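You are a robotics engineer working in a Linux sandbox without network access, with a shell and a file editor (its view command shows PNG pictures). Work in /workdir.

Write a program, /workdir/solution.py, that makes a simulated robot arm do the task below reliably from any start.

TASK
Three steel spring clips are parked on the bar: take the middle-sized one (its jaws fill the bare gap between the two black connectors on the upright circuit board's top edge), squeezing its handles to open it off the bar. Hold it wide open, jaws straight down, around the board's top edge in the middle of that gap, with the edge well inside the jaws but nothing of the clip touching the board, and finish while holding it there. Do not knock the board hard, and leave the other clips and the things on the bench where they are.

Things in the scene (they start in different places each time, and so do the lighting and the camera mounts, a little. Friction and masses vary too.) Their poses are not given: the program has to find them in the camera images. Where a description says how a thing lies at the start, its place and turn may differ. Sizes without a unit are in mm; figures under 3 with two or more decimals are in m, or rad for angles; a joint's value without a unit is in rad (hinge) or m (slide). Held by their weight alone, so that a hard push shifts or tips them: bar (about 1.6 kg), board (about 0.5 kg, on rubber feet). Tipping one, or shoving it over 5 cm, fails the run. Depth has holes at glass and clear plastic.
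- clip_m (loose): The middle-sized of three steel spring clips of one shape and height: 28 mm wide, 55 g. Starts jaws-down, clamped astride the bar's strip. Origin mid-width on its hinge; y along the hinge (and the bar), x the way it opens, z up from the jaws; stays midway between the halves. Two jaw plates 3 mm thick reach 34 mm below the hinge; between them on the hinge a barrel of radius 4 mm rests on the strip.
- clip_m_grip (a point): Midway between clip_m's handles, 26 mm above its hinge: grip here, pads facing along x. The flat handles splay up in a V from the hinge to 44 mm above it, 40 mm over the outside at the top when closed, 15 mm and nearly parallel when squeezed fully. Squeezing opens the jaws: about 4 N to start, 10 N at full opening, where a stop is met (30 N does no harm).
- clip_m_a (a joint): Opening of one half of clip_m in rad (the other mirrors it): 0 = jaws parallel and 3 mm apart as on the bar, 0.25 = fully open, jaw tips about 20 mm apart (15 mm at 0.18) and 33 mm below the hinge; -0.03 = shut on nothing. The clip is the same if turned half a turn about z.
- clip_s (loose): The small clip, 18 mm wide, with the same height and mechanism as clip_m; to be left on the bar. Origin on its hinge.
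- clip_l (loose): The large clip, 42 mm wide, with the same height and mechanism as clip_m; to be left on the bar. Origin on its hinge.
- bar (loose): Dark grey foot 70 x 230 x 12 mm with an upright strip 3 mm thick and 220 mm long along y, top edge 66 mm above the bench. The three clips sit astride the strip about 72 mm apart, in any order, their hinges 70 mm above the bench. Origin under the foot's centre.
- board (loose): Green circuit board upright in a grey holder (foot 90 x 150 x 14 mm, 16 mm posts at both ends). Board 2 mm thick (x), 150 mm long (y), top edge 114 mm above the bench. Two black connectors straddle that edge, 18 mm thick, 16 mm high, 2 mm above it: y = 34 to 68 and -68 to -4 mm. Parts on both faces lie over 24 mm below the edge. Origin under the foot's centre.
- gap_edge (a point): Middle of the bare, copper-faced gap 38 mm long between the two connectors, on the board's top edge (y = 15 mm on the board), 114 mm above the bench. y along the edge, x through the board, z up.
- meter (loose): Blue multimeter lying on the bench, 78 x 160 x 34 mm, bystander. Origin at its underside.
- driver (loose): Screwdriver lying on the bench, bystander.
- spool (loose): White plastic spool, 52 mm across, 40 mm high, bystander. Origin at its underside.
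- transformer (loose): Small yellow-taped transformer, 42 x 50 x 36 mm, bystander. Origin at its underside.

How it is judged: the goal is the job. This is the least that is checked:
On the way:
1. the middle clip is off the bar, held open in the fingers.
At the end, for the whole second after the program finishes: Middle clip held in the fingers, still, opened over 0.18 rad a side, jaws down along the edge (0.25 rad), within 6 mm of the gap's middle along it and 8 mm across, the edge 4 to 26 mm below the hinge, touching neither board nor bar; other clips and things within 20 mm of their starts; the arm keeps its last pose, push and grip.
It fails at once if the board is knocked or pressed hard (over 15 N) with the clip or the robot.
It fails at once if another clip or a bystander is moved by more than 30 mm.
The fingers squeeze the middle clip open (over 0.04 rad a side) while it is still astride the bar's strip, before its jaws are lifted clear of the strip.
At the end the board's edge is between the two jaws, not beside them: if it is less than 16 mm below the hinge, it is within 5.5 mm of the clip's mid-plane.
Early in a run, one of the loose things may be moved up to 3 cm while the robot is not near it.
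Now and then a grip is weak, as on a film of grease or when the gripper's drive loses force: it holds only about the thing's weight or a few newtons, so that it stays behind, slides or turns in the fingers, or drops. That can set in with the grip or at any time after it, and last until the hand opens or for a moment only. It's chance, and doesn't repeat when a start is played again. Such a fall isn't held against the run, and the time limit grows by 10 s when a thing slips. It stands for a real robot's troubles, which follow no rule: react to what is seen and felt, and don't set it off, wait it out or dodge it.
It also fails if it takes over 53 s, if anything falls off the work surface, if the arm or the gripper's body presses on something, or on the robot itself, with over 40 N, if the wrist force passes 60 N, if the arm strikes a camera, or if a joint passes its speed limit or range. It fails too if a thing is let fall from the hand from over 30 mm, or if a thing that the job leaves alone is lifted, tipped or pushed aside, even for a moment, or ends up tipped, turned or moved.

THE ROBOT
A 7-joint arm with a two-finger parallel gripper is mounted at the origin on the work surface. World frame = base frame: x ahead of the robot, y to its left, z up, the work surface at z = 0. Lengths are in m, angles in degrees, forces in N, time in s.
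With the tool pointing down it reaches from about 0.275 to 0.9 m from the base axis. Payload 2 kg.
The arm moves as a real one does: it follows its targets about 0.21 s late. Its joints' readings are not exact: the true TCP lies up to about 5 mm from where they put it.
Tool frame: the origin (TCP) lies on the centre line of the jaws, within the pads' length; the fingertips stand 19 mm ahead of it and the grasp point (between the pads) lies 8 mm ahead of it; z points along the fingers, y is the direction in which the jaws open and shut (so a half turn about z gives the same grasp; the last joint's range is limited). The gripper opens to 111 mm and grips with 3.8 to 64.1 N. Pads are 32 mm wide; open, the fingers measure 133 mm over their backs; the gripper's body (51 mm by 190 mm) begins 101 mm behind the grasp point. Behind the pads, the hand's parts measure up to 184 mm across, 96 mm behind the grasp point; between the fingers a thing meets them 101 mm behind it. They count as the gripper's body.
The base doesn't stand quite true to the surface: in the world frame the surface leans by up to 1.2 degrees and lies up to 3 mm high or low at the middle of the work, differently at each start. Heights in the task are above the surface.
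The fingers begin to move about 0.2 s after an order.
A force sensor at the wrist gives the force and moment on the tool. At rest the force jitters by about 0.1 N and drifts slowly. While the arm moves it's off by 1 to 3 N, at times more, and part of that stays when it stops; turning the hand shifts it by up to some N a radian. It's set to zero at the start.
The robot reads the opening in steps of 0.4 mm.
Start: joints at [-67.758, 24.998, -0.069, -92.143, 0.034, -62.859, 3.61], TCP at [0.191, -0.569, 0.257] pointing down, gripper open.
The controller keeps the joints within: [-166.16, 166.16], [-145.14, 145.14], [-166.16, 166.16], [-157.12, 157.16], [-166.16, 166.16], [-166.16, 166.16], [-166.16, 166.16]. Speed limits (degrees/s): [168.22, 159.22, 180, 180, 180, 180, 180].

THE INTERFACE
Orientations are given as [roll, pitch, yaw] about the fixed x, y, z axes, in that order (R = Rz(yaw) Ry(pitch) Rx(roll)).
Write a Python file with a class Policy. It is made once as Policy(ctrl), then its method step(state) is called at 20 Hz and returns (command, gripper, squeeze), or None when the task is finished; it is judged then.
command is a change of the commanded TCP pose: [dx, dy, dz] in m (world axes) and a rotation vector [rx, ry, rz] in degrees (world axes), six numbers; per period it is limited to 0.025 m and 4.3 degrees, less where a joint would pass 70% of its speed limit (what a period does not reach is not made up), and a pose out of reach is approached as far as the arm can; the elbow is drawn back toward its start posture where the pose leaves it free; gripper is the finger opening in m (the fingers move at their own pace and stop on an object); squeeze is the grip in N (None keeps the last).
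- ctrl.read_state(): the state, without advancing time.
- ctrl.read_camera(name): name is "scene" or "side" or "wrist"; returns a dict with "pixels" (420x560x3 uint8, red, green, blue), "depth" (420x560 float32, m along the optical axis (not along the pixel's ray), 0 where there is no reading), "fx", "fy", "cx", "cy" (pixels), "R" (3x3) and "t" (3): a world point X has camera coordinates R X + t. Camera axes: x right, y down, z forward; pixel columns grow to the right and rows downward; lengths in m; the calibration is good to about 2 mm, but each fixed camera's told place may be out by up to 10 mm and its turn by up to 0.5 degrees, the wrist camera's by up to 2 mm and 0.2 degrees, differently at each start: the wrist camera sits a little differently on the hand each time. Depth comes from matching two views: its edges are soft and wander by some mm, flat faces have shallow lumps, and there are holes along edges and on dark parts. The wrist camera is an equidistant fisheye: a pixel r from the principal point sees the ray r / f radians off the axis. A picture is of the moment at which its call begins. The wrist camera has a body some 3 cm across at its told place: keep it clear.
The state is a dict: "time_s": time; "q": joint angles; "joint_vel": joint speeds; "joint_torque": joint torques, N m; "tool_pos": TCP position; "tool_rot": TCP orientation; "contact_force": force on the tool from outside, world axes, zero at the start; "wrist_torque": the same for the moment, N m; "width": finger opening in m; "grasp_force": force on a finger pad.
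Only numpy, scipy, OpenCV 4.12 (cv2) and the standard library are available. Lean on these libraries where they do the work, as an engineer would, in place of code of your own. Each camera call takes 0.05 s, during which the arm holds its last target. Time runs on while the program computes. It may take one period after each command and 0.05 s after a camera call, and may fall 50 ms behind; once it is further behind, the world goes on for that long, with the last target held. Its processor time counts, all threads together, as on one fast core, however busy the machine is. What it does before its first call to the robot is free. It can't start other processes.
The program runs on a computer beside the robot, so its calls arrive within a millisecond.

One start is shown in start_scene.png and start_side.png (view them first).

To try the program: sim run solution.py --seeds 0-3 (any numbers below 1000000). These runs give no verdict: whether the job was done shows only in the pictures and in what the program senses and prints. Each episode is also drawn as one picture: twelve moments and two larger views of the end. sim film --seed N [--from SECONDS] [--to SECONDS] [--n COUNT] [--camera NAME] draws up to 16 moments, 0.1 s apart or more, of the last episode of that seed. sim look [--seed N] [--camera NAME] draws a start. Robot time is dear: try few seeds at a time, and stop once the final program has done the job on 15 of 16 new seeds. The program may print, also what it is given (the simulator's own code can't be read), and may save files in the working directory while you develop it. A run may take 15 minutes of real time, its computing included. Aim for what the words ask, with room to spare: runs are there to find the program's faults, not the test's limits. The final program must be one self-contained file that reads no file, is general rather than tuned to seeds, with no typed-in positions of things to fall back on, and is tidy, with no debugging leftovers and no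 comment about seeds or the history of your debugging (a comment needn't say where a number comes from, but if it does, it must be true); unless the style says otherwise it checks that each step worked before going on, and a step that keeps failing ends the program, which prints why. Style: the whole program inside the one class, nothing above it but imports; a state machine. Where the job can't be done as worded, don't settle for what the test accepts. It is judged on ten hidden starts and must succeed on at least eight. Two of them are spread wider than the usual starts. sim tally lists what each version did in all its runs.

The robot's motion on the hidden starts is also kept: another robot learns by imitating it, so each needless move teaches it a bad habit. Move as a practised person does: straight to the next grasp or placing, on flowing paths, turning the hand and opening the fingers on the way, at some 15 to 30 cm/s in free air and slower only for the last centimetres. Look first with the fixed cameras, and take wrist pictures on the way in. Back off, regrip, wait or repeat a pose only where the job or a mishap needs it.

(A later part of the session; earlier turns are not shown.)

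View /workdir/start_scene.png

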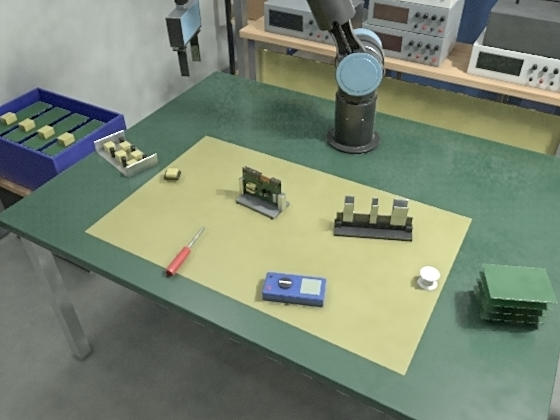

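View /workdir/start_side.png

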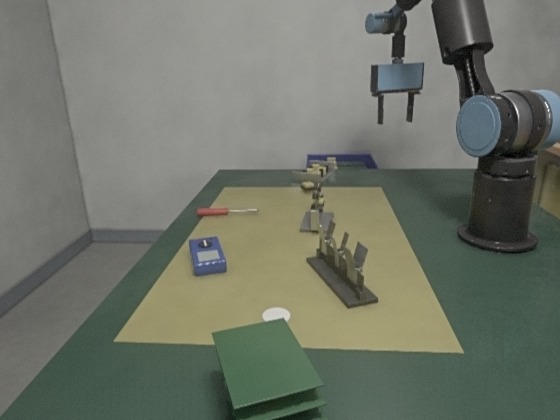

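```bash
cd /workdir && cat -n solution.py | sed -n 1,520p
```

```bash
cd /workdir && cat -n solution.py | sed -n 521,1100p
```

```text
     1	import itertools
     2	from collections import deque
     3	
     4	import cv2
     5	import numpy as np
     6	from scipy.optimize import least_squares
     7	from scipy.spatial.transform import Rotation
     8	
     9	
    10	class Policy:
    11	    """Takes the middle clip off the bar and holds it open around the gap in the board's edge.
    12	
    13	    A state machine, with one do_<state> method for each state:
    14	
    15	        survey -> reach -> squeeze -> carry -> verify -> done
    16	
    17	    and, only after a mishap:
    18	
    19	        refind    look for the board again with the fixed cameras
    20	        reopen    let go of a clip that is clamped or standing, to grip it anew
    21	        set_down  park a badly held clip on the bar, or stand a shut one on the bench
    22	        search    find the clip wherever it stayed or fell
    23	
    24	    Poses are 4x4 matrices in the world frame, lengths in m, angles in rad. The frames of the
    25	    things are those of the task: x across, y along, z up.
    26	    """
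    27	
    28	    # The things.
    29	    CLIP_WIDTHS = (0.018, 0.028, 0.042)
    30	    CLIP_PITCH = 0.072
    31	    JAW_LENGTH = 0.034
    32	    BARREL_RADIUS = 0.004
    33	    SHUT_ANGLE = -0.03
    34	    HINGE_HEIGHT = 0.070
    35	    BAR_FOOT = (0.070, 0.230, 0.012)
    36	    BOARD_FOOT = (0.090, 0.150, 0.014)
    37	    EDGE_HEIGHT = 0.114
    38	    CONNECTOR_HEIGHT = 0.116
    39	    CONNECTORS = ((-0.068, -0.004), (0.034, 0.068))
    40	    GAP_MIDDLE = 0.015
    41	
    42	    # The arm: for each joint its axis and the offset from it to the next joint.
    43	    SHOULDER = (0.0, 0.0, 0.3076)
    44	    LINKS = (((0, 0, 1), (0, 0.090, 0)), ((0, 1, 0), (0, 0, 0.5282)), ((0, 0, 1), (0, -0.078, 0)),
    45	             ((0, -1, 0), (0, 0, 0.4222)), ((0, 0, 1), (0, -0.050, 0)), ((0, -1, 0), (0, 0, 0.3362)),
    46	             ((0, 0, 1), (0, 0, 0)))
    47	    JOINT_RANGE = np.radians([158, 137, 158, 149, 158, 158, 158])
    48	    FINGERTIP = 0.019
    49	    PAD_HALF_WIDTH = 0.016
    50	    LAG = 0.21                              # the arm follows its target this much later
    51	    PERIOD = 0.05
    52	
    53	    # The way the job is done.
    54	    TCP_ABOVE_HINGE = 0.034
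    55	    EDGE_BELOW_HINGE = 0.017
    56	    GRIP_FORCE = 28.0
    57	    # For each grip: the opening on the way in, and the least and greatest width when it holds.
    58	    GRIPS = {"handles": (0.064, 0.011, 0.019), "sides": (0.042, 0.024, 0.033),
    59	             "jaws": (0.026, 0.004, 0.019), "one handle": (0.016, 0.0015, 0.007)}
    60	    CRUISE_SPEED = 0.26
    61	    CLEAR_HEIGHT = 0.20
    62	    LOOK_INTERVAL = 0.24
    63	    TRIES = {"survey": 3, "grip": 4, "search": 5, "clearing": 2, "placing": 4}
    64	    STATE_TIMEOUT = 15.0
    65	
    66	    def __init__(self, ctrl):
    67	        cv2.setNumThreads(1)
    68	        self.ctrl = ctrl
    69	        self.state = "survey"
    70	        self.failures = dict.fromkeys(self.TRIES, 0)
    71	        self.now = self.entered = 0.0
    72	        self.last_look = -np.inf
    73	        self.fixes = 0                      # agreeing sightings of the target since the state began
    74	        self.rays = {}
    75	        self.camera_offsets = []            # sideways error of the wrist camera's told place
    76	
    77	        self.target = None                  # commanded TCP pose
    78	        self.last_motion = 0.0
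    79	        self.forces = deque(maxlen=5)
    80	        self.velocity, self.spin = np.zeros(3), np.zeros(3)
    81	        self.grip = "handles"
    82	        self.opening = self.GRIPS[self.grip][0]
    83	
    84	        self.bar = self.board = self.gap = self.clip = self.slot = None
    85	        self.neighbours = []                # (place along the bar, width) of the other clips
    86	        self.false_bars = []                # places where the wrist camera found no bar
    87	        self.gap_side_known = False
    88	        self.loose = False                  # the clip is no longer known to sit in its slot
    89	        self.hold = self.handle_hold()      # pose of the clip in the tool frame
    90	        self.hold_seen = self.gap_seen = -np.inf
    91	        self.slips = 0
    92	        self.free_force = np.zeros(3)       # wrist force while nothing is touched
    93	        self.ground = None                  # height map of the obstacles
    94	        self.destination = None             # where to set the clip down, if it does not go to the board
    95	        self.last_place = self.view = None  # where to search for the clip, and from where
    96	        self.misses = 0                     # views that did not show it
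    97	        self.forced_open = self.touching_down = self.squeeze_again = False
    98	
    99	    # ------------------------------------------------------------------ state machine
   100	
   101	    def step(self, state):
   102	        self.dt = self.PERIOD
   103	        self.now, self.width = state["time_s"], state["width"]
   104	        self.joints, self.pad_force = np.radians(state["q"]), state["grasp_force"]
   105	        self.tool = self.pose(Rotation.from_euler("xyz", state["tool_rot"], degrees=True), state["tool_pos"])
   106	        self.forces.append(np.array(state["contact_force"]))
   107	        if self.target is None:
   108	            self.target = self.tool.copy()
   109	        self.command = np.zeros(6)
   110	
   111	        if self.now - self.entered > self.STATE_TIMEOUT:
   112	            self.give_up(f"'{self.state}' does not come to an end")
   113	        else:
   114	            getattr(self, "do_" + self.state)()
   115	        if self.state in ("done", "failed"):
   116	            return None
   117	        return self.command, self.opening, self.GRIP_FORCE
   118	
   119	    def enter(self, state):
   120	        self.state, self.entered, self.fixes = state, self.now, 0
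   121	        self.view, self.touching_down = None, False
   122	
   123	    def report(self, text):
   124	        print(f"{self.now:5.2f} s: {text}")
   125	
   126	    def give_up(self, why):
   127	        self.report(f"giving up: {why}")
   128	        self.enter("failed")
   129	
   130	    def retry(self, step, why, state):
   131	        """Counts a failure of a step and goes on with the given state, if tries are left."""
   132	        self.failures[step] += 1
   133	        if self.failures[step] > self.TRIES[step]:
   134	            self.give_up(f"the {step} keeps failing ({why})")
   135	        else:
   136	            self.report(why)
   137	            self.enter(state)
   138	
   139	    def do_survey(self):
   140	        """Finds bar and board with the fixed cameras and chooses how to turn the hand for each."""
   141	        bars, boards = self.look_around()
   142	        bars = [bar for bar in bars if sum(self.apart(bar[1], miss) < 0.08 for miss in self.false_bars) < 2]
   143	        pairs = [(bar, board) for bar in bars for board in boards if self.apart(bar[1], board[1]) > 0.12]
   144	        if not pairs:
   145	            return self.retry("survey", "bar and board not found", "survey")
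   146	        (_, self.bar, cam, cloud), (_, self.board) = max(pairs, key=lambda pair: pair[0][0] + pair[1][0])
   147	        self.gap = self.shifted(self.board, y=self.GAP_MIDDLE, z=self.EDGE_HEIGHT)
   148	        self.clip = self.shifted(self.bar, y=self.guess_slot(cam, cloud), z=self.HINGE_HEIGHT)
   149	
   150	        plans = [(self.route_cost([self.hand_at(clip), self.hand_at(self.over_edge(gap))]), clip, gap)
   151	                 for clip in self.both_ways(self.clip) for gap in self.both_ways(self.gap)]
   152	        cost, self.clip, self.gap = min(plans, key=lambda plan: plan[0])
   153	        if np.isinf(cost):
   154	            return self.retry("survey", "bar or board out of reach", "survey")
   155	        self.enter("reach")
   156	
   157	    def do_reach(self):
   158	        """Brings the open fingers around the clip, correcting by wrist pictures on the way in."""
   159	        self.opening = self.GRIPS[self.grip][0]
   160	        goal = self.hand_at(self.clip)
   161	        above = self.tool[2, 3] - goal[2, 3]
   162	        bar_in_view = self.in_view(self.clip) or self.in_view(self.bar)
   163	        if self.loose:
   164	            self.fixes = 2
   165	            if self.apart(self.tool, goal) < 0.02 and above > 0.03 and self.look_due():
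   166	                self.look_at_loose_clip(self.without_hand(self.picture("wrist")))
   167	            if above < 0.008 and self.forces[-1][2] - self.free_force[2] > 6.0:     # fingertips on the bench
   168	                self.clip = self.moved(self.clip, [0, 0, above + 0.001], np.zeros(3))
   169	            elif above > 0.015:
   170	                self.free_force = np.mean(self.forces, axis=0)
   171	        elif bar_in_view and (above > 0.025 or self.fixes < 2) and self.look_due():
   172	            self.look_at_bar(self.picture("wrist"))
   173	            goal = self.hand_at(self.clip)
   174	        if self.fixes < 2 and self.resting(1.2):
   175	            self.false_bars.append(self.bar)
   176	            return self.retry("survey", "no middle clip seen where the bar was expected", "survey")
   177	
   178	        self.travel(goal, entry=0.045, slack=0.002, hover=(0.10, 0.06, 0.0)[min(self.fixes, 2)],
   179	                    final_speed=0.03 if self.loose else 0.07)
   180	        if self.arrived(goal, 0.003):
   181	            self.enter("squeeze")
   182	
   183	    def do_squeeze(self):
   184	        """Closes the fingers and checks that the clip is there and has opened fully."""
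   185	        self.opening = 0.0
   186	        elapsed = self.now - self.entered
   187	        # The handles' tops rise as they swing upright, and the hand goes with them.
   188	        give = 0.002 if elapsed > 0.1 and self.clip[2, 2] > 0.8 else 0.0
   189	        self.steer(self.hand_at(self.shifted(self.clip, z=give)), 0.03, 0.03)
   190	
   191	        _, low, high = self.GRIPS[self.grip]
   192	        if low < self.width < high and self.pad_force > self.GRIP_FORCE / 2:
   193	            self.report("clip gripped")
   194	            self.slips, self.hold_seen, self.forced_open = 0, -np.inf, False
   195	            self.enter("carry" if self.destination is None else "set_down")
   196	        elif elapsed > 1.2:
   197	            self.squeeze_again = self.width > low and not self.squeeze_again
   198	            self.last_place = self.clip
   199	            self.retry("grip", f"grip failed at {1000 * self.width:.0f} mm and {self.pad_force:.0f} N", "reopen")
   200	
   201	    def do_carry(self):
   202	        """Lifts the open clip, takes it across and lowers it around the edge, watching both."""
   203	        if self.grip_failed():
   204	            return
   205	        held = self.tool @ self.hold
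   206	        above = held[2, 3] - self.over_edge(self.gap)[2, 3]
   207	        if self.in_view(self.gap) and above > -0.008 and self.look_due():
   208	            cam = self.picture("wrist")
   209	            self.look_at_held_clip(cam)
   210	            self.look_at_board(cam)
   211	        if self.slips >= 3:
   212	            self.destination = min(self.both_ways(self.slot), key=lambda slot: self.route_cost([self.hand_at(slot)]))
   213	            return self.retry("grip", "the clip keeps slipping: back to the bar", "set_down")
   214	        sure = min(self.fixes, 2) if self.now - min(self.hold_seen, self.gap_seen) < 0.7 else 0
   215	        if sure < 2 and self.resting(1.2):
   216	            return self.retry("survey", "the gap or the held clip cannot be made out", "refind")
   217	        if above > 0.018:
   218	            self.free_force = np.mean(self.forces, axis=0)
   219	        elif sure == 2 and self.apart(held, self.gap) < 0.01 and np.linalg.norm(self.forces[-1] - self.free_force) > 4:
   220	            self.halt()
   221	            return self.retry("placing", "the clip touches the board: lifting it again", "carry")
   222	
   223	        goal = self.hand_at(self.over_edge(self.gap))
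   224	        hover = (0.06 + 0.02 * self.failures["survey"], 0.04, 0.0)[sure]
   225	        self.travel(goal, entry=0.025, slack=0.0012, hover=hover, final_speed=0.045)
   226	        if self.arrived(goal, 0.0012):
   227	            self.enter("verify")
   228	
   229	    def do_refind(self):
   230	        """Finds the board anew with the fixed cameras, the clip hanging above it."""
   231	        boards = [board for board in self.look_around()[1] if self.apart(board[1], self.bar) > 0.12]
   232	        if boards:
   233	            self.board = max(boards, key=lambda board: board[0])[1]
   234	            self.gap = self.facing(self.shifted(self.board, y=self.GAP_MIDDLE, z=self.EDGE_HEIGHT), self.gap)
   235	            self.gap_side_known = False
   236	        self.enter("carry")
   237	
   238	    def do_verify(self):
   239	        """Checks by sight and touch that the clip is around the edge and clear of the board."""
   240	        if self.grip_failed() or self.now - self.entered < self.LAG:
   241	            return
   242	        cam = self.picture("wrist")
   243	        slips = self.slips
   244	        seen = self.look_at_held_clip(cam) and self.look_at_board(cam)
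   245	        error = self.to_local(self.over_edge(self.gap), (self.tool @ self.hold)[:3, 3])
   246	        push = np.linalg.norm(np.mean(self.forces, axis=0) - self.free_force)
   247	        if not seen or push > 2.5:
   248	            self.retry("placing", f"clip not seen clear of the board ({push:.1f} N): lifting it again", "carry")
   249	        elif self.slips > slips or np.abs(error).max() > 0.002:
   250	            self.retry("placing", "clip off the gap's middle: correcting", "carry")
   251	            self.fixes = 2
   252	        else:
   253	            self.report("holding the clip open around the edge; off by {:.1f} mm across, {:.1f} mm along, "
   254	                        "{:.1f} mm in height".format(*1000 * error) + f"; contact {push:.1f} N")
   255	            self.enter("done")
   256	
   257	    def grip_failed(self):
   258	        """Reacts if the carried clip has left the fingers or has forced them apart."""
   259	        held = self.tool @ self.hold
   260	        if not self.clip_lost() and self.width > self.GRIPS["handles"][2] + 0.002:
   261	            if self.astride(held) and self.astride(self.target @ self.hold):
   262	                self.halt()
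   263	                self.clip = self.last_place = held
   264	                self.squeeze_again = False
   265	                self.retry("grip", "the grip gave way and the clip has clamped on", "reopen")
   266	            else:
   267	                self.survey_ground(held, self.without_hand(self.picture("wrist")))
   268	                self.destination = next(self.free_places(held, self.tool, self.grip, standing=True), None)
   269	                self.forced_open = True
   270	                if self.destination is None:
   271	                    self.give_up("the grip gave way and there is no room to put the clip down")
   272	                else:
   273	                    self.retry("grip", "the grip gave way: standing the clip on the bench", "set_down")
   274	        return self.state not in ("carry", "verify")
   275	
   276	    def clip_lost(self):
   277	        """Starts a search if the fingers have closed on nothing."""
   278	        if self.width > self.GRIPS[self.grip][1]:
   279	            return False
   280	        self.last_place = self.tool @ self.hold
   281	        self.retry("grip", "the clip has left the fingers", "search")
   282	        return True
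   283	
   284	    def do_set_down(self):
   285	        """Takes the held clip to its destination and feels for the last millimetres."""
   286	        held = self.tool @ self.hold
   287	        if self.clip_lost():
   288	            return
   289	        if self.forced_open and self.width < self.GRIPS["handles"][2]:
   290	            self.report("the grip holds again")
   291	            self.destination, self.forced_open = None, False
   292	            return self.enter("carry")
   293	
   294	        if not self.touching_down:
   295	            if self.slips >= 3 and held[2, 3] > self.gap[2, 3] + 0.04 and self.look_due():
   296	                self.look_at_held_clip(self.picture("wrist"))
   297	            goal = self.hand_at(self.shifted(self.destination, z=0.007))
   298	            self.travel(goal, entry=0.035, slack=0.002, hover=0.0, final_speed=0.06)
   299	            self.touching_down = self.arrived(goal, 0.002)
   300	            self.free_force = np.mean(self.forces, axis=0)
   301	            return
   302	        goal = self.hand_at(self.shifted(self.destination, z=-0.008))
   303	        self.steer(goal, 0.02, 0.008)
   304	        if self.forces[-1][2] - self.free_force[2] > 2.0 or self.arrived(goal, 0.001):
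   305	            self.halt()
   306	            self.squeeze_again = False
   307	            self.last_place = held
   308	            self.enter("reopen")
   309	
   310	    def do_reopen(self):
   311	        """Opens the fingers, gently until they are off the handles."""
   312	        wide = self.GRIPS[self.grip][0]
   313	        if self.opening < min(wide, 0.044):
   314	            self.opening = max(self.opening, self.width - 0.002) + 0.04 * self.dt
   315	            return
   316	        self.opening = wide
   317	        if self.width > wide - 0.003:
   318	            self.enter("squeeze" if self.squeeze_again else "search")
   319	
   320	    def do_search(self):
   321	        """Looks down on the place where the clip was last, finds it and plans the next grip."""
   322	        self.opening = self.GRIPS[self.grip][0]
   323	        if self.view is None:
   324	            self.view = self.view_of(self.last_place, self.misses)
   325	        self.travel(self.view, entry=0.0, slack=0.002, hover=0.0, final_speed=0.2)
   326	        if not self.arrived(self.view, 0.012):
   327	            return
   328	        cam = self.without_hand(self.picture("wrist"))
   329	        self.look_at_board(cam)
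   330	        clip = self.find_loose_clip(cam)
   331	        if clip is None:
   332	            self.misses += 1
   333	            return self.retry("search", "clip not in view", "search")
   334	        self.survey_ground(clip, cam)
   335	        plan = None if clip[2, 2] < -0.8 else self.plan_grip(clip)
   336	        cramped = plan is None and abs(clip[2, 2]) < 0.8
   337	        if cramped:
   338	            plan = self.plan_clearing(clip)
   339	        if plan is None:
   340	            return self.give_up("the clip lies where the fingers cannot take it")
   341	        self.grip, self.hold, self.gap, self.destination = plan
   342	        self.clip, self.misses = clip, 0
   343	        self.loose, self.squeeze_again = True, False
   344	        if cramped:
   345	            self.retry("clearing", "clip found in a tight place: lifting it clear", "reach")
   346	        else:
   347	            self.report(f"clip found: taking it by the {self.grip}")
   348	            self.enter("reach")
   349	
   350	    # ------------------------------------------------------------------ motion
   351	
   352	    def travel(self, goal, entry, slack, hover, final_speed):
   353	        """One period of an arch to the goal: up, across, and down as the hand comes into line.
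   354	
   355	        The last `entry` is only entered within about `slack` of the goal's vertical, and the
   356	        hand stays at least `hover` above the goal.
   357	        """
   358	        self.resync()
   359	        height, bench = self.target[2, 3], self.gap[2, 3] - self.EDGE_HEIGHT
   360	        clear = bench + self.CLEAR_HEIGHT + (0.02 if self.opening == 0 else 0.0)
   361	        off = max(self.apart(self.target, goal), 0.05 * self.turn(self.target, goal).magnitude())
   362	        levels = np.maximum.accumulate([goal[2, 3], goal[2, 3] + entry, clear, clear + 0.06])
   363	        level = np.interp(off, [slack, 3 * slack, 0.025, 0.3], levels)
   364	        level = min(level, max(height, clear + 0.01))
   365	        if self.apart(self.tool, goal) > slack + 0.0015:
   366	            hover = max(hover, entry)
   367	        aim = goal.copy()
   368	        aim[2, 3] = max(level, goal[2, 3] + hover)
   369	
   370	        across = np.interp(height, [clear - 0.068, clear - 0.02], [0.0, self.CRUISE_SPEED])
   371	        if off < 0.01 or height > level - 0.005:
   372	            across = max(across, 0.04)
   373	        if aim[2, 3] > height:
   374	            vertical = 0.22
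   375	        else:
   376	            vertical = np.interp(height - goal[2, 3], [0.02, 0.07], [final_speed, 0.2])
   377	        self.steer(aim, across, vertical)
   378	
   379	    def steer(self, aim, across, vertical):
   380	        """Sets this period's command: toward the aim, with bounded speeds and accelerations."""
   381	        error = aim[:3, 3] - self.target[:3, 3]
   382	        self.velocity[:2] = self.chase(error[:2], self.velocity[:2], across, 0.45)
   383	        self.velocity[2:] = self.chase(error[2:], self.velocity[2:], vertical, 0.40)
   384	        self.spin = self.chase(self.turn(self.target, aim).as_rotvec(), self.spin, 3.5 * across, 2.2)
   385	        move = self.limited(self.velocity * self.dt, 0.024)
   386	        move[:2] += self.off_base(self.target[:2, 3] + move[:2])
   387	        self.send(move, self.limited(self.spin * self.dt, np.radians(4.2)))
   388	
   389	    @staticmethod
   390	    def off_base(xy):
   391	        """The outward step that keeps a path out of the circle the hand cannot reach."""
   392	        return xy * max(0.0, 0.29 / np.linalg.norm(xy) - 1)
   393	
   394	    def chase(self, error, speed, top, accel):
   395	        distance, ease = np.linalg.norm(error) + 1e-12, 0.12 * accel
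   396	        wanted = error / distance * min(top, np.sqrt(2 * accel * distance + ease ** 2) - ease)
   397	        return speed + self.limited(wanted - speed, 1.6 * accel * self.dt)
   398	
   399	    def send(self, move, turn):
   400	        self.command = self.command + np.r_[move, np.degrees(turn)]
   401	        self.target = self.moved(self.target, move, turn)
   402	        if np.linalg.norm(move) > 0.008 * self.dt or np.linalg.norm(turn) > 0.08 * self.dt:
   403	            self.last_motion = self.now
   404	
   405	    def halt(self):
   406	        """Draws the command back to where the arm is now."""
   407	        self.velocity, self.spin = np.zeros(3), np.zeros(3)
   408	        self.send(self.limited(self.tool[:3, 3] - self.target[:3, 3], 0.02), np.zeros(3))
   409	
   410	    def resync(self):
   411	        """Allows for commands that the controller cut short: at rest, the arm shows its target."""
   412	        if self.resting(0.5) and not self.arrived(self.target, 0.001, 0.015) and np.linalg.norm(self.forces[-1]) < 6.0:
   413	            self.target, self.last_motion = self.tool.copy(), self.now
   414	
   415	    def arrived(self, goal, distance, angle=0.03):
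   416	        return (np.linalg.norm(self.tool[:3, 3] - goal[:3, 3]) < distance
   417	                and self.turn(self.tool, goal).magnitude() < angle)
   418	
   419	    def resting(self, duration):
   420	        return self.now - max(self.last_motion, self.entered) > duration
   421	
   422	    # ------------------------------------------------------------------ planning
   423	
   424	    def hand_at(self, clip):
   425	        return clip @ np.linalg.inv(self.hold)
   426	
   427	    def over_edge(self, gap):
   428	        return self.shifted(gap, z=self.EDGE_BELOW_HINGE)
   429	
   430	    def turn_needed(self, tool):
   431	        return self.turn(self.tool, tool).magnitude()
   432	
   433	    def handle_hold(self):
   434	        """The clip in the tool frame when gripped from straight above."""
   435	        return self.pose(np.array([[0.0, 1, 0], [1, 0, 0], [0, 0, -1]]), [0, 0, self.TCP_ABOVE_HINGE])
   436	
   437	    def astride(self, held):
   438	        """Whether the jaws reach around the bar's strip or the board's edge."""
   439	        strip_top = self.shifted(self.slot, z=-self.BARREL_RADIUS)
   440	        places = (self.to_local(edge, held[:3, 3]) for edge in (strip_top, self.gap))
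   441	        return any(abs(x) < 0.012 and abs(y) < 0.03 and z < self.JAW_LENGTH - 0.008 for x, y, z in places)
   442	
   443	    def view_of(self, place, misses):
   444	        """A pose, pointing down, from which the wrist camera sees the place or, later, around it."""
   445	        bearing = misses * np.pi / 2
   446	        spot = place[:2, 3] + 0.09 * min(misses, 1) * np.array([np.sin(bearing), np.cos(bearing)])
   447	        height = self.gap[2, 3] - self.EDGE_HEIGHT + self.CLEAR_HEIGHT + (0.06 if self.astride(place) else 0.01)
   448	        views = []
   449	        for heading in np.arctan2(self.tool[1, 1], self.tool[0, 1]) + np.arange(8) * np.pi / 4:
   450	            view = self.pose(Rotation.from_euler("xz", [np.pi, heading + np.pi / 2]), [*spot, height])
   451	            views.append(self.shifted(view, x=-0.02))
   452	        views.sort(key=self.turn_needed)
   453	        return next((view for view in views if np.isfinite(self.route_cost([view]))), views[0])
   454	
   455	    def kinematics(self, joints):
   456	        """The tool's pose and its Jacobian."""
   457	        rotation, position, axes, origins = np.eye(3), np.array(self.SHOULDER), [], []
   458	        for angle, (axis, offset) in zip(joints, self.LINKS):
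   459	            axes.append(rotation @ axis)
   460	            origins.append(position)
   461	            rotation = rotation @ cv2.Rodrigues(angle * np.array(axis, float))[0]
   462	            position = position + rotation @ offset
   463	        jacobian = np.hstack([np.cross(axes, position - np.array(origins)), axes]).T
   464	        return self.pose(rotation * [-1, -1, 1], position), jacobian
   465	
   466	    def route_cost(self, goals):
   467	        """Joint travel for going straight through the goals; infinite if the arm cannot."""
   468	        joints, cost = self.joints.copy(), 0.0
   469	        for goal in goals:
   470	            for left in (8, 7, 6, 5, 4, 3, 2, 1, 1):
   471	                tool, jacobian = self.kinematics(joints)
   472	                error = np.r_[goal[:3, 3] - tool[:3, 3], self.turn(tool, goal).as_rotvec()] / left
   473	                error[:2] += self.off_base(tool[:2, 3] + error[:2])
   474	                elbow = -joints[2] / left
   475	                change = np.linalg.lstsq(np.vstack([jacobian, np.eye(7)[2]]), np.r_[error, elbow], rcond=None)[0]
   476	                joints += change
   477	                cost += np.linalg.norm(change)
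   478	                if (np.abs(joints) > self.JOINT_RANGE).any() or max(joints[3], joints[5]) > -0.25:
   479	                    return np.inf
   480	        return cost
   481	
   482	    def survey_ground(self, clip, wrist_cam):
   483	        """Makes a height map, in 3 mm cells, of everything on the bench but the clip."""
   484	        far = self.cloud(self.without_edges(self.picture("scene")))
   485	        far = far[np.linalg.norm(far[:, :2] - clip[:2, 3], axis=1) > 0.15]
   486	        parts = []
   487	        for points, least in ((far, 0.02), (self.cloud(self.without_edges(wrist_cam)), 0.005)):
   488	            points = points[self.in_work_area(points, 0.15)]
   489	            plane = self.bench_plane(points[::11])
   490	            height = points[:, 2] - points[:, :2] @ plane[:2] - plane[2]
   491	            own = (np.abs(self.to_local(clip, points) - [0, 0, 0.005]) < [0.028, 0.021, 0.046]).all(1)
   492	            parts.append(np.c_[points[:, :2], height][(height > least) & (height < 0.125) & ~own])
   493	        # Thin parts show badly in depth, so those of the bar and the board are drawn in.
   494	        tops = [(self.board, 0.0, (0.010, 0.076, 0.116)), (self.board, 0.0, (0.012, 0.084, 0.08)),
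   495	                (self.bar, 0.0, (0.002, 0.110, 0.066))]
   496	        tops += [(self.bar, y, (0.020, width / 2, 0.114)) for y, width in self.neighbours]
   497	        for frame, y, (half_x, half_y, top) in tops:
   498	            grid = np.meshgrid(self.span(half_x, 0.002), y + self.span(half_y, 0.002))
   499	            points = self.to_world(frame, *grid, 0.0).reshape(-1, 3)
   500	            parts.append(np.c_[points[:, :2], np.full(len(points), top)])
   501	        points = np.vstack(parts)
   502	        ground = np.zeros((800, 800), np.float32)
   503	        np.maximum.at(ground, self.ground_cells(points), points[:, 2])
   504	        self.ground = (plane, cv2.dilate(ground, np.ones((3, 3), np.uint8)))
   505	
   506	    @staticmethod
   507	    def ground_cells(points):
   508	        return tuple(np.clip((points[:, :2] / 0.003 + 400).astype(int), 0, 799).T)
   509	
   510	    def clearance(self, points):
   511	        """Least height of the points above the obstacles below them."""
   512	        plane, ground = self.ground
   513	        return np.min(points[:, 2] - points[:, :2] @ plane[:2] - plane[2] - ground[self.ground_cells(points)])
   514	
   515	    def hand_fits(self, tool, grip):
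   516	        """Whether the hand, with the fingers open, can come straight down to this pose."""
   517	        def box(*ranges):
   518	            return self.to_world(tool, *np.meshgrid(*[np.linspace(*r) for r in ranges])).reshape(-1, 3)
   519	        inner, pad = self.GRIPS[grip][0] / 2, self.PAD_HALF_WIDTH
   520	        fingers = [box((-pad, pad, 7), (side * inner, side * (inner + 0.012), 3), (-0.09, self.FINGERTIP, 16))
```

```text
   521	                   for side in (-1, 1)]
   522	        bulk = [box((-0.032, 0.032, 10), (-0.10, 0.10, 26), (-0.20, -0.088, 12)),      # body
   523	                box((0.06, 0.11, 7), (-0.025, 0.025, 7), (-0.205, -0.155, 7)),         # camera
   524	                box((-0.06, 0.06, 12), (-0.10, 0.10, 20), (-0.40, -0.26, 12))]         # wrist
   525	        return self.clearance(np.vstack(fingers)) > 0.002 and self.clearance(np.vstack(bulk)) > 0.004
   526	
   527	    def lying_grips(self, clip, along, lean, lift):
   528	        """The two tool poses that close across the more level axis of a lying clip.
   529	
   530	        The fingertips are `along` from the hinge toward the handles' tops and `lift` above their
   531	        deepest place; the hand leans toward the handles.
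   532	        """
   533	        on_face = abs(clip[2, 1]) < abs(clip[2, 0])
   534	        closing = clip[:3, 1 if on_face else 0]
   535	        down = closing[2] * closing - [0, 0, 1]
   536	        down /= np.linalg.norm(down)
   537	        to_jaws = np.cross(closing, down)
   538	        to_jaws *= -np.sign(to_jaws @ clip[:3, 2])
   539	        underside = 0.007 + 0.1 * along + 0.2 * max(along, 0) if on_face else 0.010
   540	        tip = self.shifted(clip, z=along)[:3, 3] + down * (underside - lift - self.PAD_HALF_WIDTH * abs(np.sin(lean)))
   541	        z = np.cos(lean) * down + np.sin(lean) * to_jaws
   542	        return [self.pose(np.c_[np.cross(y, z), y, z], tip - self.FINGERTIP * z) for y in (closing, -closing)]
   543	
   544	    def plan_grip(self, clip, leans=(44, 34, 54, 24), before=()):
   545	        """A (grip, hold, gap, destination) from which the job goes on, or None.
   546	
   547	        A clip on its side is taken by the handles with the hand leaning, so that the hand leans
   548	        the other way at the board. One on its face is taken by the sides and stood up first.
   549	        """
   550	        if clip[2, 2] > 0.8:
   551	            grip, choices = "handles", [[way @ np.linalg.inv(self.handle_hold()) for way in self.both_ways(clip)]]
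   552	        else:
   553	            grip = "sides" if abs(clip[2, 1]) < abs(clip[2, 0]) else "handles"
   554	            along, per_lean = (0.010, -0.028) if grip == "sides" else (0.034, -0.006)
   555	            choices = [self.lying_grips(clip, along + per_lean * lean, lean, 0.0) for lean in np.radians(leans)]
   556	            if grip == "handles":       # the camera has to end up above the clip to see its barrel
   557	                choices = [[tool for tool in tools if tool[:3, 0] @ clip[:3, 2] > 0] for tools in choices]
   558	        for tools in choices:
   559	            plans = []
   560	            for tool in tools:
   561	                hold = np.linalg.inv(tool) @ clip
   562	                if not self.hand_fits(tool, grip) or np.isinf(self.route_cost([*before, tool])):
   563	                    continue
   564	                if grip == "sides":
   565	                    place = next(self.free_places(clip, tool, grip, standing=True), None)
   566	                    ends = [] if place is None else [(place, self.gap, place)]
   567	                else:
   568	                    ends = [(self.over_edge(gap), gap, None) for gap in self.both_ways(self.gap)]
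   569	                plans += [(self.route_cost([*before, tool, end @ np.linalg.inv(hold)]), (grip, hold, gap, place))
   570	                          for end, gap, place in ends]
   571	            cost, plan = min(plans, key=lambda plan: plan[0], default=(np.inf, None))
   572	            if np.isfinite(cost):
   573	                return plan
   574	        return None
   575	
   576	    def plan_clearing(self, clip):
   577	        """A plan to lift a lying clip out of a tight place and lay it where there is room, or None."""
   578	        on_face = abs(clip[2, 1]) < abs(clip[2, 0])
   579	        if on_face:
   580	            grips = [("sides", clip, along) for along in (0.0, -0.020, 0.020, 0.036)]
   581	        else:
   582	            handles = [clip @ self.pose(Rotation.from_euler("y", side * 0.29), [side * 0.0055, 0, 0])
   583	                       for side in (-1, 1)]
   584	            grips = [("jaws", clip, -0.022), ("jaws", clip, -0.034), ("handles", clip, 0.034)]
   585	            grips += [("one handle", handle, 0.046) for handle in handles]
   586	        variants = itertools.product((0.0, 0.006, 0.012, 0.020), (0.0, -0.25, 0.25), grips)
   587	        choices = ((grip, tool) for lift, lean, (grip, part, along) in variants
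   588	                   if lift <= (0.011 + 0.5 * along if on_face else 0.016)
   589	                   for tool in sorted(self.lying_grips(part, along, lean, lift), key=self.turn_needed)
   590	                   if self.hand_fits(tool, grip) and np.isfinite(self.route_cost([tool])))
   591	        for grip, tool in itertools.islice(choices, 2):
   592	            for place in self.free_places(clip, tool, grip, standing=False):
   593	                hold = np.linalg.inv(tool) @ clip
   594	                if all(self.plan_grip(place, [lean], [tool, place @ np.linalg.inv(hold)]) for lean in (48, 34)):
   595	                    return grip, hold, self.gap, place
   596	        return None
   597	
   598	    def free_places(self, clip, tool, grip, standing):
   599	        """Yields poses on free bench, nearest first, to which the hand at `tool` can take the clip."""
   600	        plane = self.ground[0]
   601	        radius, pitch = (0.06, 0.035) if standing else (0.09, 0.08)
   602	        room = np.stack(np.meshgrid(*2 * [self.span(radius, 0.006)], [0.0]), -1).reshape(-1, 3)
   603	        offsets = sorted(itertools.product(self.span(0.24, pitch), repeat=2), key=np.linalg.norm)
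   604	        spots = [self.frame(plane, clip[:2, 3] + offset, 0.0) for offset in offsets]
   605	        spots = [spot for spot in spots if 0.38 < np.linalg.norm(spot[:2, 3]) < 0.72
   606	                 and self.clearance(self.to_world(spot, *room.T)) > -0.001]
   607	        if standing:
   608	            resting = self.pose(np.eye(3), [0, 0, self.JAW_LENGTH])
   609	        else:
   610	            ways = [way for rest in self.lying_poses() for way in self.both_ways(rest)]
   611	            resting = max(ways, key=lambda way: way[2, :3] @ clip[2, :3])
   612	        places = [self.shifted(spot, turn=turn) @ resting for spot in spots[:7] for turn in np.arange(12) * np.pi / 6]
   613	        places.sort(key=lambda place: self.apart(place, clip) + 0.1 * self.turn(clip, place).magnitude())
   614	        for place in places:
   615	            end = place @ np.linalg.inv(clip) @ tool
   616	            if self.hand_fits(end, grip) and np.isfinite(self.route_cost([tool, end])):
   617	                yield place
   618	
   619	    def lying_poses(self):
   620	        """The shut clip on the bench, handles toward y: on its side, and on a face."""
   621	        return (self.pose(np.array([[-1.0, 0, 0], [0, 0, 1], [0, 1, 0]]), [0, 0, self.CLIP_WIDTHS[1] / 2]),
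   622	                self.pose(Rotation.from_euler("zx", [90, -77], degrees=True), [0, 0, 0.011]))
   623	
   624	    def clip_corners(self):
   625	        """Outer corners of the shut clip, in its own frame."""
   626	        tips, half_width = ((0.021, 0.043), (0.0035, -self.JAW_LENGTH)), self.CLIP_WIDTHS[1] / 2
   627	        return np.array([(side * x, y, z) for x, z in tips for side in (-1, 1) for y in (-half_width, half_width)])
   628	
   629	    # ------------------------------------------------------------------ fixed cameras
   630	
   631	    def look_around(self):
   632	        """Candidates for the bar, (score, frame, picture, cloud), and for the board, (score, frame)."""
   633	        bars, boards = [], []
   634	        for name in ("scene", "side"):
   635	            cam = self.picture(name)
   636	            cloud = self.cloud(cam)
   637	            for sheet in self.upright_sheets(cloud):
   638	                bar, board = self.match_outlines(cam, sheet)
   639	                bars.append((*bar, cam, cloud))
   640	                boards.append(board)
   641	        return [bar for bar in bars if bar[0] > 0.25], [board for board in boards if board[0] > 0.25]
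   642	
   643	    @staticmethod
   644	    def in_work_area(points, margin=0.0):
   645	        x, y, z = points.T
   646	        radius = np.hypot(x, y)
   647	        return (x > 0.15 - margin) & (radius > 0.25 - margin) & (radius < 0.9 + margin) \
   648	            & (np.abs(y) < 0.52 + margin) & (np.abs(z) < 0.16)
   649	
   650	    def upright_sheets(self, cloud):
   651	        """Frames of the thin upright things on the bench, by voting for line segments from above."""
   652	        points = cloud[self.in_work_area(cloud)]
   653	        plane = self.bench_plane(points[::11])
   654	        height = points[:, 2] - points[:, :2] @ plane[:2] - plane[2]
   655	        xy = points[(height > 0.045) & (height < 0.125), :2]
   656	        sheets = []
   657	        while len(sheets) < 4 and len(xy) > 60:
   658	            lines = []
   659	            for heading in np.radians(np.arange(0, 180, 4)):
   660	                axes = np.array([[np.cos(heading), np.sin(heading)], [-np.sin(heading), np.cos(heading)]])
   661	                cells = xy @ axes.T / 0.005
   662	                low = cells.min(0)
   663	                index = (cells - low).astype(int)
   664	                shape = index.max(0) + 1
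   665	                votes = np.bincount(np.ravel_multi_index(index.T, shape), minlength=shape.prod()).reshape(shape)
   666	                votes = cv2.boxFilter(votes.astype(np.float32), -1, (3, 31), borderType=cv2.BORDER_CONSTANT)
   667	                _, count, _, (j, i) = cv2.minMaxLoc(votes)
   668	                lines.append((count, axes, (low + [i + 0.5, j + 0.5]) * 0.005 @ axes))
   669	            _, axes, centre = max(lines, key=lambda line: line[0])
   670	            along, across = np.abs((xy - centre) @ axes.T).T
   671	            own = xy[(along < 0.10) & (across < 0.015)].astype(np.float32)
   672	            dx, dy, x, y = cv2.fitLine(own, cv2.DIST_L1, 0, 0.001, 0.001).ravel()
   673	            sheets.append(self.frame(plane, (x, y), np.arctan2(dy, dx)))
   674	            xy = xy[(along > 0.10) | (across > 0.03)]
   675	        return sheets
   676	
   677	    def match_outlines(self, cam, sheet):
   678	        """The best (score, frame) of the bar's outline in a sheet, and that of the board's."""
   679	        ys, zs = self.span(0.21, 0.003), np.arange(0.030, 0.135, 0.003)
   680	        beyond = self.depth_beyond(cam, self.to_world(sheet, 0.0, *np.meshgrid(ys, zs)))
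   681	        solid = np.where(beyond < -0.05, 0, np.clip((0.05 - beyond) / 0.025, -1, 1)).astype(np.float32)
   682	        y, z = np.meshgrid(self.span(0.126, 0.003), zs)
   683	
   684	        def match(boxes, half_length):
   685	            shape = np.max([self.inside(y, low, high, 0.004) * self.inside(z, 0, top, 0.004)
   686	                            for low, high, top in boxes], 0)
   687	            pattern = ((2 * shape - 1) * (np.abs(y) < half_length)).astype(np.float32)
   688	            scores = cv2.matchTemplate(solid, pattern, cv2.TM_CCORR)[0] / np.abs(pattern).sum()
   689	            return scores.max(), self.shifted(sheet, y=ys[scores.argmax() + y.shape[1] // 2])
   690	
   691	        clips = [(slot - 0.015, slot + 0.015, 0.114) for slot in (-self.CLIP_PITCH, 0, self.CLIP_PITCH)]
   692	        boards = []
   693	        for side, turn in ((1, 0.0), (-1, np.pi)):
   694	            connectors = [(*sorted((side * low, side * high)), 0.122) for low, high in self.CONNECTORS]
   695	            score, board = match([(-0.075, 0.075, 0.110), (-0.083, 0.083, 0.07)] + connectors, 0.1)
   696	            boards.append((score, self.shifted(board, turn=turn)))
   697	        return match([(-0.11, 0.11, 0.066)] + clips, 0.13), max(boards, key=lambda board: board[0])
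   698	
   699	    def guess_slot(self, cam, cloud):
   700	        """Place along the bar of the clip whose handles look neither largest nor smallest."""
   701	        x, y, z = self.to_local(self.bar, cloud).T
   702	        handles = (np.abs(x) < 0.035) & (z > 0.074) & (z < 0.13)
   703	        pixel_area = (cloud[handles] @ cam["R"][2] + cam["t"][2]) ** 2
   704	        areas = np.histogram(y[handles], np.arange(-1.5, 2) * self.CLIP_PITCH, weights=pixel_area)[0]
   705	        return (np.argsort(areas)[1] - 1) * self.CLIP_PITCH
   706	
   707	    # ------------------------------------------------------------------ wrist camera
   708	
   709	    def look_due(self):
   710	        return self.now - self.last_look > self.LOOK_INTERVAL
   711	
   712	    def in_view(self, thing):
   713	        """Whether the thing is about under the wrist camera, which sits out along the tool's x."""
   714	        return self.apart(self.shifted(self.tool, x=0.03), thing) < 0.16
   715	
   716	    def look_at_bar(self, cam):
   717	        """Updates the poses of the bar and of its clips, if they can be made out."""
   718	        score, bar = self.find_foot(cam, self.bar, self.BAR_FOOT)
   719	        if score < 0.3:
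   720	            return
   721	
   722	        # Along the bar: where are the handles' inner faces, and which widths explain them best?
   723	        cell, whole_score = 0.0005, 0.04
   724	        ys = self.span(0.125, cell)
   725	        z = np.tile(np.linspace(0.016, 0.036, 8), 2)[:, None]
   726	        x = (0.004 + 0.3 * z) * np.repeat([-1, 1], 8)[:, None]
   727	        profile = self.evidence(cam, self.to_world(bar, x, ys, z + self.HINGE_HEIGHT), 0.010).mean(0)
   728	        scores, places = np.zeros((3, 3)), np.zeros((3, 3))
   729	        for size, width in enumerate(self.CLIP_WIDTHS):
   730	            pattern = 2 * self.inside(self.span(0.030, cell), -width / 2, width / 2, 0.004) - 1
   731	            match = np.convolve(profile, pattern, "same") * cell
   732	            for slot in range(3):
   733	                middle = (slot - 1) * self.CLIP_PITCH
   734	                best = np.argmax(np.where(np.abs(ys - middle) < 0.032, match, -1))
   735	                scores[slot, size] = match[best]
   736	                places[slot, size] = ys[best] if match[best] > whole_score else middle
   737	        orders = sorted(itertools.permutations(range(3)), key=lambda order: -scores[range(3), order].sum())
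   738	        slot = orders[0].index(1)
   739	        rival = next(order for order in orders if order.index(1) != slot)
   740	        whole = bool(scores[slot, 1] > whole_score)
   741	        if scores[range(3), orders[0]].sum() - scores[range(3), rival].sum() < 0.007 or (self.fixes and not whole):
   742	            return
   743	
   744	        # The bench's height is better seen from here than by the fixed cameras.
   745	        self.bar = bar
   746	        self.gap = self.shifted(self.gap, z=self.EDGE_HEIGHT - self.to_local(bar, self.gap[:3, 3])[2])
< truncated lines 227-338 >
...   coarse, fine = np.radians(self.span(12, 3)), np.radians(self.span(2.1, 0.7))
   859	        _, frame = self.match_top(cam, frame, size[2], rim, half + [0.03, 0.02], (0.06, 0.06), 0.004, coarse)
   860	        return self.match_top(cam, frame, size[2], rim, half + [0.018, 0.015], (0.0045, 0.0045), 0.0015, fine)
   861	
   862	    def match_top(self, cam, frame, height, shape, half, reach, cell, turns):
   863	        """Slides and turns a level shape (+1 surface, -1 free) to the best (score, frame)."""
   864	        xs, ys = self.span(half[0] + reach[0], cell), self.span(half[1] + reach[1], cell)
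   865	        seen = self.evidence(cam, self.to_world(frame, *np.meshgrid(xs, ys), height), 0.005)
   866	        seen = cv2.GaussianBlur(seen, (0, 0), 1.5)
   867	        x, y = np.float32(np.meshgrid(self.span(half[0], cell), self.span(half[1], cell)))
   868	        fits = []
   869	        for turn in turns:
   870	            cos, sin = np.float32([np.cos(turn), np.sin(turn)])
   871	            pattern = shape(x * cos + y * sin, y * cos - x * sin).astype(np.float32)
   872	            _, score, _, (j, i) = cv2.minMaxLoc(cv2.matchTemplate(seen, pattern, cv2.TM_CCORR))
   873	            fits.append((score / np.abs(pattern).sum(), xs[j + x.shape[1] // 2], ys[i + x.shape[0] // 2], turn))
   874	        score, dx, dy, turn = max(fits)
   875	        return score, self.shifted(frame, dx, dy, turn=turn)
   876	
   877	    def find_loose_clip(self, cam):
   878	        """Pose of the middle clip in any attitude near its last place, or None."""
   879	        points, radius = self.cloud(cam), 0.27
   880	        points = points[np.linalg.norm(points[:, :2] - self.last_place[:2, 3], axis=1) < radius]
   881	        plane = self.bench_plane(points[::7])
   882	        height = points[:, 2] - points[:, :2] @ plane[:2] - plane[2]
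   883	        points = points[height > 0.0035]
   884	        known = [(self.bar, 0, (0.039, 0.119, 0.016)), (self.bar, 0, (0.008, 0.116, 0.068)),
   885	                 (self.board, 0, (0.049, 0.079, 0.018)), (self.board, 0, (0.022, 0.09, 0.119))]
   886	        known += [(self.bar, y, (0.024, width / 2 + 0.012, 0.12)) for y, width in self.neighbours]
   887	        for frame, y, size in known:
   888	            points = points[(np.abs(self.to_local(frame, points) - [0, y, 0]) > size).any(1)]
   889	        if not len(points):
   890	            return None
   891	
   892	        cells = self.ground_cells(points)
   893	        counts = np.zeros((800, 800), np.int32)
   894	        np.add.at(counts, cells, 1)
   895	        solid = cv2.dilate((counts >= 3).astype(np.uint8), np.ones((3, 3), np.uint8))
   896	        labels = cv2.connectedComponents(solid)[1][cells]
   897	        fits = []
   898	        for label in np.flatnonzero(np.bincount(labels)[1:] > 200) + 1:
   899	            blob = points[labels == label]
   900	            u, v, _ = np.round(self.project(cam, blob)).astype(int)
   901	            red, green, blue = np.median(cam["pixels"][v, u], axis=0)
   902	            steel = abs(red - green) < 0.25 * max(red, green) and blue < 1.3 * green
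   903	            whole = np.linalg.norm(blob[:, :2] - self.last_place[:2, 3], axis=1).max() < radius - 0.005
   904	            if steel and whole and np.linalg.norm(np.ptp(blob[:, :2], axis=0)) < 0.15:
   905	                fits += [self.fit_clip(cam, blob[::len(blob) // 200], guess, plane)
   906	                         for guess in self.clip_guesses(blob, plane)]
   907	        fits = [(score - self.apart(clip, self.last_place), clip) for score, clip in fits if score > 0.48]
   908	        if not fits:
   909	            return None
   910	        clip = max(fits, key=lambda fit: fit[0])[1]
   911	        if clip[2, 2] < np.cos(0.12):
   912	            return clip
   913	        # It stands or is clamped upright: its handles are trusted more than its fitted tilt.
   914	        upright = self.frame(plane, clip[:2, 3], np.arctan2(clip[1, 1], clip[0, 1]))
   915	        upright[:3, 3] = self.shifted(clip, z=0.02)[:3, 3]
   916	        return self.shifted(upright, z=-0.02)
   917	
   918	    def clip_guesses(self, blob, plane):
   919	        """Starting poses for a blob: upright if it is tall, else on a face or on a side."""
   920	        centre = cv2.minAreaRect(blob[:, :2].astype(np.float32))[0]
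   921	        axis = np.linalg.eigh(np.cov(blob[:, :2].T))[1][:, 1]
   922	        top = np.percentile(blob[:, 2] - blob[:, :2] @ plane[:2] - plane[2], 98)
   923	        for quarter in range(4):
   924	            frame = self.frame(plane, centre, np.arctan2(axis[1], axis[0]) + quarter * np.pi / 2)
   925	            if top > 0.06 and quarter < 2:
   926	                yield self.shifted(frame, z=top - 0.043)
   927	            elif top <= 0.06 and np.ptp(self.to_local(frame, blob)[:, 1]) > 0.045:
   928	                for rest, height in zip(self.lying_poses(), (0.028, 0.041)):
   929	                    yield self.shifted(frame, y=-0.004, z=max(0.0, top - height)) @ rest
   930	
   931	    def fit_clip(self, cam, points, guess, plane):
   932	        """Fits the middle clip's shape to the points; returns (score, pose)."""
   933	        angle = self.SHUT_ANGLE if guess[2, 3] - plane @ [*guess[:2, 3], 1] < 0.05 else 0.0
   934	        swing = np.array([[np.cos(angle), np.sin(angle)], [-np.sin(angle), np.cos(angle)]])
   935	        plates = np.array([[[0.0055, 0.0], [0.0183, 0.0425]], [[0.003, 0.0], [0.003, -0.0325]]]) @ swing
   936	        half_width = self.CLIP_WIDTHS[1] / 2
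   937	
   938	        def placed(v):
   939	            return guess @ self.pose(Rotation.from_rotvec(v[3:] / 0.03), v[:3])
   940	
   941	        def distance(v):
   942	            x, y, z = self.to_local(placed(v), points).T
   943	            xz = np.c_[np.abs(x), z]
   944	            section = np.hypot(x, z) - self.BARREL_RADIUS
   945	            for root, tip in plates:
   946	                share = np.clip((xz - root) @ (tip - root) / np.sum((tip - root) ** 2), 0, 1)
   947	                nearest = root + share[:, None] * (tip - root)
   948	                section = np.minimum(section, np.linalg.norm(xz - nearest, axis=1) - 0.0015)
   949	            outside = np.array([section, np.abs(y) - half_width])
   950	            return np.linalg.norm(outside.clip(0), axis=0) + np.minimum(outside.max(0), 0)
   951	
   952	        def heights(v):
   953	            corners = self.to_world(placed(v), *self.clip_corners().T)
   954	            return corners[:, 2] - corners[:, :2] @ plane[:2] - plane[2]
   955	
   956	        def misfit(v):
   957	            # Besides the points: no corner in the bench, one on it if near, and little turning.
   958	            corners = heights(v)
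   959	            return np.r_[distance(v), np.repeat(corners.clip(max=0), 8), np.full(12, corners.min()),
   960	                         np.repeat(v[3:], 3)]
   961	
   962	        v = np.zeros(6)
   963	        for scale in (0.003, 0.001):
   964	            v = least_squares(misfit, v, loss="cauchy", f_scale=scale, x_scale=0.002, max_nfev=12).x
   965	        # The clip must explain the points, lie above the bench, and be seen wherever it would show.
   966	        section = np.vstack([np.linspace(root, tip, 60) for root, tip in plates])
   967	        x, z = np.vstack([section, section * [-1, 1]]).T[:, :, None]
   968	        body = self.to_world(placed(v), x, self.span(half_width - 0.001, 0.0006), z)
   969	        u, w, depth = self.project(cam, body)
   970	        nearest_first = np.argsort(depth.ravel())
   971	        _, front = np.unique((np.round(u) * 1000 + np.round(w)).ravel()[nearest_first], return_index=True)
   972	        beyond = self.depth_beyond(cam, body).ravel()[nearest_first[front]]
   973	        confirmed = 0.85 * np.mean((beyond > -0.007) & (beyond < 0.015)) + 0.15 * np.mean(np.abs(beyond) < 0.0015)
   974	        return np.mean(np.abs(distance(v)) < 0.003) * confirmed * (heights(v).min() > -0.004), placed(v)
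   975	
   976	    # ------------------------------------------------------------------ pictures
   977	
   978	    def picture(self, name):
   979	        cam = dict(self.ctrl.read_camera(name), name=name)
   980	        if name != "wrist":
   981	            return cam
   982	        self.last_look = self.now
   983	        self.dt = 2 * self.PERIOD       # the arm stood for a period, which the next command makes up
   984	        if self.state == "reach":
   985	            # The open pads lie evenly about the tool's axis, which shows the camera's sideways error.
   986	            x, y, z = self.to_local(self.tool, self.cloud(cam, 2, 100)).T
   987	            y = y[(np.abs(x) < 0.010) & (np.abs(z) < 0.012) & (np.abs(np.abs(y) - self.width / 2) < 0.006)]
   988	            if min(np.sum(y > 0), np.sum(y < 0)) > 5:
   989	                self.camera_offsets.append((np.median(y[y > 0]) + np.median(y[y < 0])) / 2)
   990	        if self.camera_offsets:
   991	            cam["t"] = cam["t"] + cam["R"] @ self.tool[:3, 1] * np.median(self.camera_offsets)
   992	        return cam
   993	
   994	    def without_hand(self, cam):
   995	        """The wrist picture with no depth on the hand or on the soft edge around it."""
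   996	        tips = cam["R"][2] @ self.shifted(self.tool, x=-self.PAD_HALF_WIDTH, z=self.FINGERTIP)[:3, 3] + cam["t"][2]
   997	        hand = (cam["depth"] > 0) & (cam["depth"] < tips + 0.004)
   998	        hand = cv2.dilate(hand.astype(np.uint8), np.ones((13, 13), np.uint8))
   999	        return dict(cam, depth=np.where(hand, np.float32(0), cam["depth"]))
  1000	
  1001	    @staticmethod
  1002	    def without_edges(cam):
  1003	        """The picture with no depth at steps, where readings hang in the air."""
  1004	        step = cv2.morphologyEx(cam["depth"], cv2.MORPH_GRADIENT, np.ones((3, 3), np.uint8))
  1005	        return dict(cam, depth=np.where(step > 0.014 * cam["depth"], np.float32(0), cam["depth"]))
  1006	
  1007	    def cloud(self, cam, stride=1, half_width=None):
  1008	        """World points of the pixels that have a depth, in all columns or the middle ones."""
  1009	        if cam["name"] not in self.rays:
  1010	            v, u = np.indices(cam["depth"].shape)
  1011	            x, y = (u - cam["cx"]) / cam["fx"], (v - cam["cy"]) / cam["fy"]
  1012	            radius = np.hypot(x, y) + 1e-9
  1013	            stretch = np.tan(radius) / radius if cam["name"] == "wrist" else 1.0
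  1014	            self.rays[cam["name"]] = np.dstack([x * stretch, y * stretch, np.ones_like(x)])
  1015	        middle = round(cam["cx"])
  1016	        half_width = half_width or middle
  1017	        window = np.s_[::stride, middle - half_width:middle + half_width:stride]
  1018	        depth = cam["depth"][window]
  1019	        points = (self.rays[cam["name"]][window] * depth[..., None]).reshape(-1, 3)
  1020	        return (np.compress(depth.ravel() > 0, points, axis=0) - cam["t"]) @ cam["R"]
  1021	
  1022	    @staticmethod
  1023	    def project(cam, points):
  1024	        """Column, row and depth of world points."""
  1025	        x, y, z = np.moveaxis(points @ cam["R"].T + cam["t"], -1, 0)
  1026	        radius = np.hypot(x, y) + 1e-9
  1027	        scale = np.arctan2(radius, z) / radius if cam["name"] == "wrist" else 1 / z
  1028	        return cam["cx"] + cam["fx"] * scale * x, cam["cy"] + cam["fy"] * scale * y, z
  1029	
  1030	    def depth_beyond(self, cam, points):
  1031	        """How far beyond each point of a grid the camera sees; -1 where it has no reading."""
  1032	        u, v, z = self.project(cam, points)
  1033	        depth = cv2.remap(cam["depth"], u.astype(np.float32), v.astype(np.float32), cv2.INTER_NEAREST)
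  1034	        return np.where(depth > 0, depth - z, -1.0)
  1035	
  1036	    def evidence(self, cam, points, tolerance):
  1037	        """+1 where a surface is seen at the point, -1 where it is seen through, 0 where it is hidden."""
  1038	        beyond = self.depth_beyond(cam, points)
  1039	        return (np.abs(beyond) <= tolerance).astype(np.float32) - (beyond > tolerance)
  1040	
  1041	    @staticmethod
  1042	    def bench_plane(points):
  1043	        """(a, b, c) of the bench's surface, z = a x + b y + c."""
  1044	        design = np.c_[points[:, :2], np.ones(len(points))]
  1045	        keep = np.abs(points[:, 2]) < 0.04
  1046	        for tolerance in (0.015, 0.008, 0.005, 0.004, 0.004):
  1047	            plane = np.linalg.lstsq(design[keep], points[keep, 2], rcond=None)[0]
  1048	            keep = np.abs(points[:, 2] - design @ plane) < tolerance
  1049	        return plane
  1050	
  1051	    # ------------------------------------------------------------------ geometry
  1052	
  1053	    @staticmethod
  1054	    def pose(rotation, position):
  1055	        pose = np.eye(4)
  1056	        pose[:3, :3] = rotation.as_matrix() if isinstance(rotation, Rotation) else rotation
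  1057	        pose[:3, 3] = position
  1058	        return pose
  1059	
  1060	    def frame(self, plane, xy, heading):
  1061	        """A frame on the bench at xy, its y axis along the heading."""
  1062	        z = np.array([-plane[0], -plane[1], 1.0])
  1063	        x = np.cross([np.cos(heading), np.sin(heading), 0.0], z)
  1064	        axes = np.c_[x, np.cross(z, x), z]
  1065	        return self.pose(axes / np.linalg.norm(axes, axis=0), [*xy, plane @ [*xy, 1.0]])
  1066	
  1067	    def shifted(self, pose, x=0.0, y=0.0, z=0.0, turn=0.0):
  1068	        """The pose shifted along its own axes, then turned about its z."""
  1069	        return pose @ self.pose(Rotation.from_rotvec([0, 0, turn]), [x, y, z])
  1070	
  1071	    def moved(self, pose, move, turn):
  1072	        """The pose moved and turned about the world's axes."""
  1073	        return self.pose(Rotation.from_rotvec(turn).as_matrix() @ pose[:3, :3], pose[:3, 3] + move)
  1074	
  1075	    def both_ways(self, pose):
  1076	        return pose, self.shifted(pose, turn=np.pi)
  1077	
  1078	    def facing(self, pose, like):
  1079	        return max(self.both_ways(pose), key=lambda way: way[:3, 1] @ like[:3, 1])
  1080	
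  1081	    def blended(self, old, new, share=0.5):
  1082	        """Averages two sightings, unless they differ by more than noise."""
  1083	        move = new[:3, 3] - old[:3, 3]
  1084	        if np.linalg.norm(move) > 0.003:
  1085	            return new
  1086	        return self.moved(old, share * move, share * self.turn(old, new).as_rotvec())
  1087	
  1088	    @staticmethod
  1089	    def turn(start, end):
  1090	        return Rotation.from_matrix(end[:3, :3] @ start[:3, :3].T)
  1091	
  1092	    @staticmethod
  1093	    def apart(a, b):
  1094	        return np.linalg.norm(a[:2, 3] - b[:2, 3])
  1095	
  1096	    @staticmethod
  1097	    def to_world(frame, x, y, z):
  1098	        return np.stack(np.broadcast_arrays(x, y, z), -1) @ frame[:3, :3].T + frame[:3, 3]
  1099	
  1100	    @staticmethod
```

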